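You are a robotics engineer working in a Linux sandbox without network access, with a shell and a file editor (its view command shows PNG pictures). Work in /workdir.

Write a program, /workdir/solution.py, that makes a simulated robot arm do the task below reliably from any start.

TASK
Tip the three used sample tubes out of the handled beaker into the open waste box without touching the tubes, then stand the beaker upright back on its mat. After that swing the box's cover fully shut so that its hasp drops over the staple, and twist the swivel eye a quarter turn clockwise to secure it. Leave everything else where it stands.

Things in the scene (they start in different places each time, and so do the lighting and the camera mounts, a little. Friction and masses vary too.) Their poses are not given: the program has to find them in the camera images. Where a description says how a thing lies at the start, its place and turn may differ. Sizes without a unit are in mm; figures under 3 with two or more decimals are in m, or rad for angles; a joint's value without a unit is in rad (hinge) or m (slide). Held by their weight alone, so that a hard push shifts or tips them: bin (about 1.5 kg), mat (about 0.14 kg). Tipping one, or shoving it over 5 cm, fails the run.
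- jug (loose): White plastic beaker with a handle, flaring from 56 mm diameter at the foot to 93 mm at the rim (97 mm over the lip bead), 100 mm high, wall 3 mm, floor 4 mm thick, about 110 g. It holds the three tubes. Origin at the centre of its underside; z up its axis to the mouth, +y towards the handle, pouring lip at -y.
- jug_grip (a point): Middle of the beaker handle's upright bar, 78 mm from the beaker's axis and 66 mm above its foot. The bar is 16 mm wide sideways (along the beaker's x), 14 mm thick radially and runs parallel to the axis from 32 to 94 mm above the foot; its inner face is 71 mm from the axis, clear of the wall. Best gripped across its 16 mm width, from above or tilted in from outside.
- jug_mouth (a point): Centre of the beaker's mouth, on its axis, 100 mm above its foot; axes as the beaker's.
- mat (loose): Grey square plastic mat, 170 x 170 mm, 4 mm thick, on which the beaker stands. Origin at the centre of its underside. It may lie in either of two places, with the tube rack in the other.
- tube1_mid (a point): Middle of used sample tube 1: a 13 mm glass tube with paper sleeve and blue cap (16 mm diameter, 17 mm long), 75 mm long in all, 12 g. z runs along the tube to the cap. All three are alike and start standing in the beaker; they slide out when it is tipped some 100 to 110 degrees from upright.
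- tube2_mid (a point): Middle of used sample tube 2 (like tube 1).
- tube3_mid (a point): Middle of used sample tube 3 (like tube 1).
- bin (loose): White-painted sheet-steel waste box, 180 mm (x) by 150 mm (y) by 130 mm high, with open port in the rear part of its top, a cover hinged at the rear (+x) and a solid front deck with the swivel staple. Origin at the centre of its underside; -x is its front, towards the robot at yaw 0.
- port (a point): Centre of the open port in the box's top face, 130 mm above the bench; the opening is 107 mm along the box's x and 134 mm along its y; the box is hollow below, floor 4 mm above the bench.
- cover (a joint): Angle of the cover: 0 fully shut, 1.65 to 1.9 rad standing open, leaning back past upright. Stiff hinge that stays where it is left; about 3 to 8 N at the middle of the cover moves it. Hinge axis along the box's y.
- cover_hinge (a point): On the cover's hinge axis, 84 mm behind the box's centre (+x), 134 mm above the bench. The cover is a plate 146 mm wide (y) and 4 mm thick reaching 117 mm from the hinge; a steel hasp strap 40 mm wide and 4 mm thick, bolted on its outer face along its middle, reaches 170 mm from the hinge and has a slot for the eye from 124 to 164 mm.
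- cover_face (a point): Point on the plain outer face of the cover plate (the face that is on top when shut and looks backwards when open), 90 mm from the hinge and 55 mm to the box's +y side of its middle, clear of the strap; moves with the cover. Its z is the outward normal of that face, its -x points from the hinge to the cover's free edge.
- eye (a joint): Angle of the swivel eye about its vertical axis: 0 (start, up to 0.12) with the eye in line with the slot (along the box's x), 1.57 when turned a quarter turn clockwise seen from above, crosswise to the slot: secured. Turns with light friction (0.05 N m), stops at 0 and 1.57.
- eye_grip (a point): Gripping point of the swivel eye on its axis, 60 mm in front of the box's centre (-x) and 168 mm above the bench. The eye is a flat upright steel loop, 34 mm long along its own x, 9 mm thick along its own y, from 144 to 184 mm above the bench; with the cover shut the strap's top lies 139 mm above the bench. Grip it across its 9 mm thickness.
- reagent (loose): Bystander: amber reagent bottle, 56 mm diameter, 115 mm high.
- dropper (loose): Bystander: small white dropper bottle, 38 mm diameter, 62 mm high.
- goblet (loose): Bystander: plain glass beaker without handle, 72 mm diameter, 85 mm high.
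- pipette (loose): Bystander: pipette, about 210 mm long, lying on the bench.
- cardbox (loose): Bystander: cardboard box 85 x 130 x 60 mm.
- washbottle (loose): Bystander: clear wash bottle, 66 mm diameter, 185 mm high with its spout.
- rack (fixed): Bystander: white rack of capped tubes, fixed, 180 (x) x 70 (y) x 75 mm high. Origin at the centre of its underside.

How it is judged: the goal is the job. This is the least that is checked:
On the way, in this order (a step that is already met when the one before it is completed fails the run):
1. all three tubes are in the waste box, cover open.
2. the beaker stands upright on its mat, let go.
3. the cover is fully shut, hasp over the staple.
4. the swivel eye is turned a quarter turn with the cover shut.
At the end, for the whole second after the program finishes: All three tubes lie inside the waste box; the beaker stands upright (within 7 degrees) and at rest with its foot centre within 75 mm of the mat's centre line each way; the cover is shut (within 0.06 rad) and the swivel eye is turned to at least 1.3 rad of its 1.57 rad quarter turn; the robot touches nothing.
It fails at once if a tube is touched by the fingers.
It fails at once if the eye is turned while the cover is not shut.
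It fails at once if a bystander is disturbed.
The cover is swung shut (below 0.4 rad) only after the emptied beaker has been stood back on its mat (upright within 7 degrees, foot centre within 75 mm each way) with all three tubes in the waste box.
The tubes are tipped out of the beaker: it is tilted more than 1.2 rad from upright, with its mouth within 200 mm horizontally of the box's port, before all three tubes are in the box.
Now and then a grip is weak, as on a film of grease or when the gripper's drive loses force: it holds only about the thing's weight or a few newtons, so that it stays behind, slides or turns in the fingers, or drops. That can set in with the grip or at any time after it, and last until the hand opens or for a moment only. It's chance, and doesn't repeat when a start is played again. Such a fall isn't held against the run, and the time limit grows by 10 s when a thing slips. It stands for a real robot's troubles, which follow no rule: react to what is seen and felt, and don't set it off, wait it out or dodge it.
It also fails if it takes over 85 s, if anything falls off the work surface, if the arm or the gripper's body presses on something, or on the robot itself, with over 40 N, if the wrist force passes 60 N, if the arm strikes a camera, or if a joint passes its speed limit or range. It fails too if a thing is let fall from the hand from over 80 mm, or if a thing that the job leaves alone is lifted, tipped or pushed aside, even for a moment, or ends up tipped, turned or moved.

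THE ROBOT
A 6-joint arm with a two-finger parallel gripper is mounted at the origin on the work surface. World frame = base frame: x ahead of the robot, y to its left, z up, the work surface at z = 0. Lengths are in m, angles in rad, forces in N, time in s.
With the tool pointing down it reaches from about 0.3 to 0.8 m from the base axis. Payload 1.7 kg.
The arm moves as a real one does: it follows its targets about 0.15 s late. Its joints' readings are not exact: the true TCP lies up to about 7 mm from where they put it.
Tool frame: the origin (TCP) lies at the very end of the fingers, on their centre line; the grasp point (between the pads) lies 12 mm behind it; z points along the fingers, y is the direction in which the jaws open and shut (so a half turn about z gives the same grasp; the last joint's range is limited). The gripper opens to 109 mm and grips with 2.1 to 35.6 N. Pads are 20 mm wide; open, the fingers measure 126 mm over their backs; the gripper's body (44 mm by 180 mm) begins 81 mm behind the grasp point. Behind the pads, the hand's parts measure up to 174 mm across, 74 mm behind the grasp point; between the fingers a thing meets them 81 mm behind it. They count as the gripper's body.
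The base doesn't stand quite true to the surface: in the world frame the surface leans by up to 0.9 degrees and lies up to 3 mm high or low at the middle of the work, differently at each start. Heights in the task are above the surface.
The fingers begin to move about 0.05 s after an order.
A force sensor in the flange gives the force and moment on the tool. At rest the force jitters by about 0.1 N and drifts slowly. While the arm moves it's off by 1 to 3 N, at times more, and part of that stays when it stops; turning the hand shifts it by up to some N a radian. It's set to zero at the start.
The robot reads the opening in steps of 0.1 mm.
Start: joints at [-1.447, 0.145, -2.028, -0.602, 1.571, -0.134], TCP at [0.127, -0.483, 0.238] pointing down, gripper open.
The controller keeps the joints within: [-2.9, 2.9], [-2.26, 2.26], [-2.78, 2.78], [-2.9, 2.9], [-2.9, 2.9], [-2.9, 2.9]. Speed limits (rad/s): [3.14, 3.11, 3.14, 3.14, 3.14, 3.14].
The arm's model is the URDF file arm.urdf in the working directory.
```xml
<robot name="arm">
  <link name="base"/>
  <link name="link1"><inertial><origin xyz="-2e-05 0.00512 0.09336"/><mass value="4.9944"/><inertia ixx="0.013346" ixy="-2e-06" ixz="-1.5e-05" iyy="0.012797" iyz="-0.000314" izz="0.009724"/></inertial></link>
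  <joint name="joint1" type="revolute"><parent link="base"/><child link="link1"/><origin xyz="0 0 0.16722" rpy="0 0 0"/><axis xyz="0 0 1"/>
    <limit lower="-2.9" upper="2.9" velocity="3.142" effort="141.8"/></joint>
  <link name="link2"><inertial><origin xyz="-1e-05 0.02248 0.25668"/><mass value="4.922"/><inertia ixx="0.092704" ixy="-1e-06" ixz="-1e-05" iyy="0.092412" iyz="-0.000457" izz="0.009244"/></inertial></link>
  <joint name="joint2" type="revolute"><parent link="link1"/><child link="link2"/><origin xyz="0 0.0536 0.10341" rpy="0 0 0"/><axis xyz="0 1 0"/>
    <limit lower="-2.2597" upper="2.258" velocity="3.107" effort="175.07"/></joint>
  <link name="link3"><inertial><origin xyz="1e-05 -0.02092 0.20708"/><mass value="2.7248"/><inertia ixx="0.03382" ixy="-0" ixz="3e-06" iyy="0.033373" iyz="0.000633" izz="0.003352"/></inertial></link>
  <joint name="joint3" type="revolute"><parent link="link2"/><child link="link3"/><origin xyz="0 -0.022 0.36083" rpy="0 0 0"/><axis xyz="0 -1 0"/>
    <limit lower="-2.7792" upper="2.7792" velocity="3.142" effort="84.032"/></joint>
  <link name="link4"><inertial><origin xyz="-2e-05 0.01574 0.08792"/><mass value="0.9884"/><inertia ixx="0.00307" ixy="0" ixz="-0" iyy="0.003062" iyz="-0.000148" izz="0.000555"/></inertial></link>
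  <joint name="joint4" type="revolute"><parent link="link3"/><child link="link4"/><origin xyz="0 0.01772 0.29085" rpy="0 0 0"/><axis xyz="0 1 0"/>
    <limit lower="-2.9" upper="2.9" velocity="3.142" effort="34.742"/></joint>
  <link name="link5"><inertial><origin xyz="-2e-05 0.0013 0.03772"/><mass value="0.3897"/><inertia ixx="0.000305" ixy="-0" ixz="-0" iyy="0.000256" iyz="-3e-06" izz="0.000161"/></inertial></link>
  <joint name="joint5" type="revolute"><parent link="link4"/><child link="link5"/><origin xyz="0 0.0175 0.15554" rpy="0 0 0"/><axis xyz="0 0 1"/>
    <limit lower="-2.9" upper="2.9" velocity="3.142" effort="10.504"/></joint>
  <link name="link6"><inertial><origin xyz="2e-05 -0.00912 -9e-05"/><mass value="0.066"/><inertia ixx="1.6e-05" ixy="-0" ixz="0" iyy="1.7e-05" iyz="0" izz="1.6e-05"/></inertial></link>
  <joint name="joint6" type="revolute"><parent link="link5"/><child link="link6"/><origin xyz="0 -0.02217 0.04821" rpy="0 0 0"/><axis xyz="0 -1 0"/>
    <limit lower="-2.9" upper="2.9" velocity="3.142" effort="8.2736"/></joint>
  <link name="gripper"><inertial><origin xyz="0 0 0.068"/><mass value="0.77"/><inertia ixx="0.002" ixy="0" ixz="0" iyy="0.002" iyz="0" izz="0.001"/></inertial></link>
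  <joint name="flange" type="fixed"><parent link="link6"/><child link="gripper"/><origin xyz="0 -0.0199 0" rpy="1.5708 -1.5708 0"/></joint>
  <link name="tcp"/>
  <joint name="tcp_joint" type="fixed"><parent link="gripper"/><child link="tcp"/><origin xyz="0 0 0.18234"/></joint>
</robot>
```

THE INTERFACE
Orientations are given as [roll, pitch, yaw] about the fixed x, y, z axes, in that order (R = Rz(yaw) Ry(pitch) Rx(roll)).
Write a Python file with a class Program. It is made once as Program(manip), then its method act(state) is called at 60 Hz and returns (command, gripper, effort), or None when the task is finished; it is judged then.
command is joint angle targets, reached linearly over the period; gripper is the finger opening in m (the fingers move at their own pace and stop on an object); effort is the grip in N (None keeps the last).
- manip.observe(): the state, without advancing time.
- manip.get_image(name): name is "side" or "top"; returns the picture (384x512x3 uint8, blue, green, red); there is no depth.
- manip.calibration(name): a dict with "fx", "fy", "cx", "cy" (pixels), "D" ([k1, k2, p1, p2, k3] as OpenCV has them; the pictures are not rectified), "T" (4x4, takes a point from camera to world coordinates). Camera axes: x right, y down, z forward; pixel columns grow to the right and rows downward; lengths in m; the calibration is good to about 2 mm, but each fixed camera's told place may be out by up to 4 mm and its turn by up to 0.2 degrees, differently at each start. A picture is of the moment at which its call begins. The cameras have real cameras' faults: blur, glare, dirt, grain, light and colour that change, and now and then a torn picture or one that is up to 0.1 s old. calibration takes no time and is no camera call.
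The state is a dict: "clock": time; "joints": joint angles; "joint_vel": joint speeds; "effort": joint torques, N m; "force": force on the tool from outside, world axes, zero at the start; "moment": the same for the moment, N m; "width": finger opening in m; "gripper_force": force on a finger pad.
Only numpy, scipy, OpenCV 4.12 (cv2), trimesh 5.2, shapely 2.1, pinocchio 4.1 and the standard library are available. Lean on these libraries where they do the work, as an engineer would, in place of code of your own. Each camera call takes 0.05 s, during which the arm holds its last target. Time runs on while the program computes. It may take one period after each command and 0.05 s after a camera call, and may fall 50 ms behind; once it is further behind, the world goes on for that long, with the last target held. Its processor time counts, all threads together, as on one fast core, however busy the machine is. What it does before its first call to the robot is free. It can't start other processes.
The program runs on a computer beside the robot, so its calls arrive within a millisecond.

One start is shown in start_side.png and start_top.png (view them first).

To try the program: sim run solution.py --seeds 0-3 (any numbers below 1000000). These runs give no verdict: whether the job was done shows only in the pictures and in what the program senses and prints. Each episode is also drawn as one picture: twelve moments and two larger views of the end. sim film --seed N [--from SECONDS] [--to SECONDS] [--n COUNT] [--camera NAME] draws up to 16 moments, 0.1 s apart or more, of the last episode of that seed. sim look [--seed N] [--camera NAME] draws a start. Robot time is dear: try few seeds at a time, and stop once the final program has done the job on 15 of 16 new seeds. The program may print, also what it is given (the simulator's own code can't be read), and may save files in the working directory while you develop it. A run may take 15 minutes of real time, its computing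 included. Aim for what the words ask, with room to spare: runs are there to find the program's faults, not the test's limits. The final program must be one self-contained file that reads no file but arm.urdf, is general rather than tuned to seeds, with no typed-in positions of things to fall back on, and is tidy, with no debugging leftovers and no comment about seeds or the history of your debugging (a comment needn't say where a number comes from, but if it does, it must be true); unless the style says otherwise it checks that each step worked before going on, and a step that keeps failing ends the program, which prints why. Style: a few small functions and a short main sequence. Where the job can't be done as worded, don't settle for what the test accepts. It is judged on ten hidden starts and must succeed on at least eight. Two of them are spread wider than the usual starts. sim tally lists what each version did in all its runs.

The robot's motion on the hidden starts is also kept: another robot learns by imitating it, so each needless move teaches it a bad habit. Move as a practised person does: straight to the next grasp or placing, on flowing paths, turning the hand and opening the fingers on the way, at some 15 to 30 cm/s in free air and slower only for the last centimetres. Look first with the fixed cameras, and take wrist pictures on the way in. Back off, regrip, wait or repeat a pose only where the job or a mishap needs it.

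View /workdir/start_side.png

View /workdir/start_top.png

```bash
cd /workdir; ls -la; sim --help; sim run --help; sim look --help; sim film --help; nproc; python3 -V; cat arm.urdf | head -5
```

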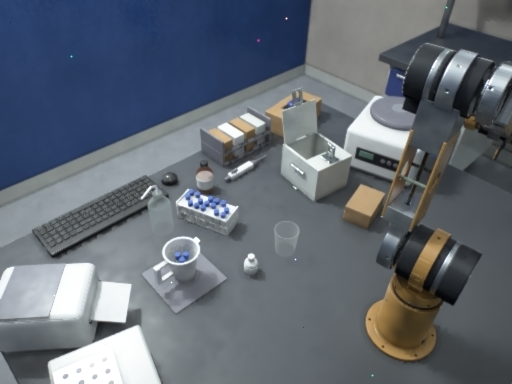

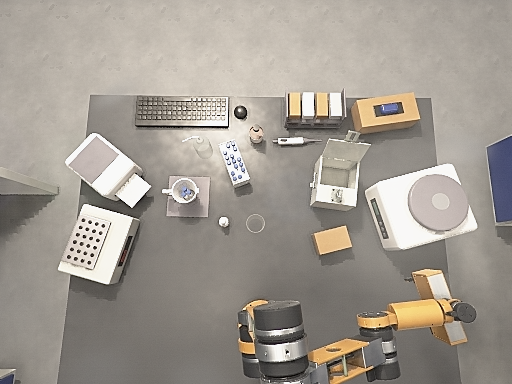

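```text
total 496
drwxr-xr-x  3 agent agent   4096 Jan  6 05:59 .
drwxr-xr-x 23 root  root    4096 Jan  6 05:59 ..
-rw-r--r--  1 agent agent   3046 Jan  1  1970 arm.urdf
drwxr-xr-x  2 agent agent   4096 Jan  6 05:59 pics
-rw-r--r--  1 agent agent 214135 Jan  1  1970 start_side.png
-rw-r--r--  1 agent agent 270371 Jan  1  1970 start_top.png
usage: sim [-h] {run,look,film,tally} ...

positional arguments:
  {run,look,film,tally}

options:
  -h, --help            show this help message and exit
usage: sim run [-h] [--seeds SEEDS] [--film] program

positional arguments:
  program

options:
  -h, --help     show this help message and exit
  --seeds SEEDS
  --film
usage: sim look [-h] [--seed SEED] [--camera CAMERA]

options:
  -h, --help       show this help message and exit
  --seed SEED
  --camera CAMERA
usage: sim film [-h] [--seed SEED] [--from START] [--to STOP] [--n N]
                [--camera CAMERA]

options:
  -h, --help       show this help message and exit
  --seed SEED
  --from START
  --to STOP
  --n N
  --camera CAMERA
4
Python 3.13.15
<robot name="arm">
  <link name="base"/>
  <link name="link1"><inertial><origin xyz="-2e-05 0.00512 0.09336"/><mass value="4.9944"/><inertia ixx="0.013346" ixy="-2e-06" ixz="-1.5e-05" iyy="0.012797" iyz="-0.000314" izz="0.009724"/></inertial></link>
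  <joint name="joint1" type="revolute"><parent link="base"/><child link="link1"/><origin xyz="0 0 0.16722" rpy="0 0 0"/><axis xyz="0 0 1"/>
    <limit lower="-2.9" upper="2.9" velocity="3.142" effort="141.8"/></joint>
```

```bash
cd /workdir; mkdir -p data dev; cat > dev/grab.py <<'E'
import numpy as np, pickle, time
class Program:
    def __init__(s, m):
        s.m=m
    def act(s, st):
        d={'st':st}
        for n in ('side','top'):
            d[n+'_cal']=s.m.calibration(n)
        for n in ('side','top'): d[n]=[]
        for i in range(5):
            for n in ('side','top'): d[n].append(s.m.get_image(n))
        tag='%.6f'%d['top_cal']['T'][0][3]
        pickle.dump(d,open('data/%s.pkl'%tag,'wb'))
        print('TAG',tag); print(d['side_cal'],d['top_cal'],st)
        return None
E
time sim run dev/grab.py --seeds 0-1; ls data pics; sim look --seed 2; sim tally
```

```text
seed 0: ran (1.8 s)
  peaks (forces smoothed over 0.04 s; joint_speed as a share of its limit): {'wrist_N': 0.01, 'joint_speed': 0.0}
  printed:
    TAG 0.228476
    {'fx': 429.77600000000007, 'fy': 429.77600000000007, 'cx': 255.5, 'cy': 191.5, 'D': array([0., 0., 0., 0., 0.]), 'T': array([[-0.70145445, -0.47137278,  0.53457399, -0.17842921],
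           [-0.71268005,  0.45655158, -0.53258596,  0.67421319],
           [ 0.00698592, -0.75456501, -0.65618812,  0.96262466],
           [ 0.        ,  0.        ,  0.        ,  1.        ]])} {'fx': 317.84000000000003, 'fy': 317.84000000000003, 'cx': 258.06, 'cy': 197.66, 'D': array([0.0292, 0.    , 0.    , 0.    , 0.    ]), 'T': array([[-0.02284607, -0.97500683,  0.22099715,  0.22847597],
           [-0.99968449,  0.02458802,  0.00513409,  0.00585253],
           [-0.01043966, -0.22081013, -0.97526094,  1.27684304],
           [ 0.        ,  0.        ,  0.        ,  1.        ]])} {'clock': 0.0, 'joints': array([-1.44700146,  0.14558662, -2.02912798, -0.60192583,  1.57079672,
           -0.13400847]), 'joint_vel': array([ 0.00065461, -0.0003781 , -0.00144564, -0.00066576, -0.00150408,
           -0.00018563]), 'effort': array([-4.87172378e-02, -2.38686342e+01,  1.31032514e+01, -3.19359004e+00,
            2.62381529e-03,  3.25571554e-03]), 'force': array([0., 0., 0.]), 'moment': array([-4.71763650e-05, -6.63786528e-04,  4.01531374e-04]), 'gripper_force': 0.0, 'width': 0.10880999999999999}
seed 1: ran (1.8 s)
  peaks (forces smoothed over 0.04 s; joint_speed as a share of its limit): {'wrist_N': 0.06, 'joint_speed': 0.0}
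  printed:
    TAG 0.229246
    {'fx': 429.77600000000007, 'fy': 429.77600000000007, 'cx': 255.5, 'cy': 191.5, 'D': array([0., 0., 0., 0., 0.]), 'T': array([[-0.72194584, -0.45530002,  0.52105288, -0.16708856],
           [-0.69190738,  0.483324  , -0.53634139,  0.69756217],
           [-0.00764112, -0.74772977, -0.66395919,  0.97589536],
           [ 0.        ,  0.        ,  0.        ,  1.        ]])} {'fx': 317.84000000000003, 'fy': 317.84000000000003, 'cx': 258.06, 'cy': 197.66, 'D': array([0.0292, 0.    , 0.    , 0.    , 0.    ]), 'T': array([[-0.03884582, -0.97552147,  0.21644597,  0.2292464 ],
           [-0.99921918,  0.03948616, -0.00136704,  0.02739832],
           [-0.00721304, -0.21633006, -0.97629364,  1.29991523],
           [ 0.        ,  0.        ,  0.        ,  1.        ]])} {'clock': 0.0, 'joints': array([-1.44700576,  0.14559678, -2.0291188 , -0.60193003,  1.57078946,
           -0.13399828]), 'joint_vel': array([-0.00023272,  0.00028292, -0.00102262, -0.00052939,  0.00129879,
            0.00100227]), 'effort': array([ 2.23282872e-01, -2.41121393e+01,  1.30376875e+01, -3.18685357e+00,
            2.18768837e-02,  7.43909437e-03]), 'force': array([0., 0., 0.]), 'moment': array([0.00769366, 0.00512881, 0.00289906]), 'gripper_force': 0.0, 'width': 0.10880999999999999}
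2 run
data:
0.228476.pkl
0.229246.pkl

pics:
picture: /workdir/pics/look_1.png
version 1, dev/grab.py: 2 runs, on seeds 0-1; peak wrist force 0 N, highest fall 0 mm, largest shift of a thing to be left alone 0 mm
The program as it stands hasn't run.

real	0m26.419s
user	0m0.046s
sys	0m0.004s
```

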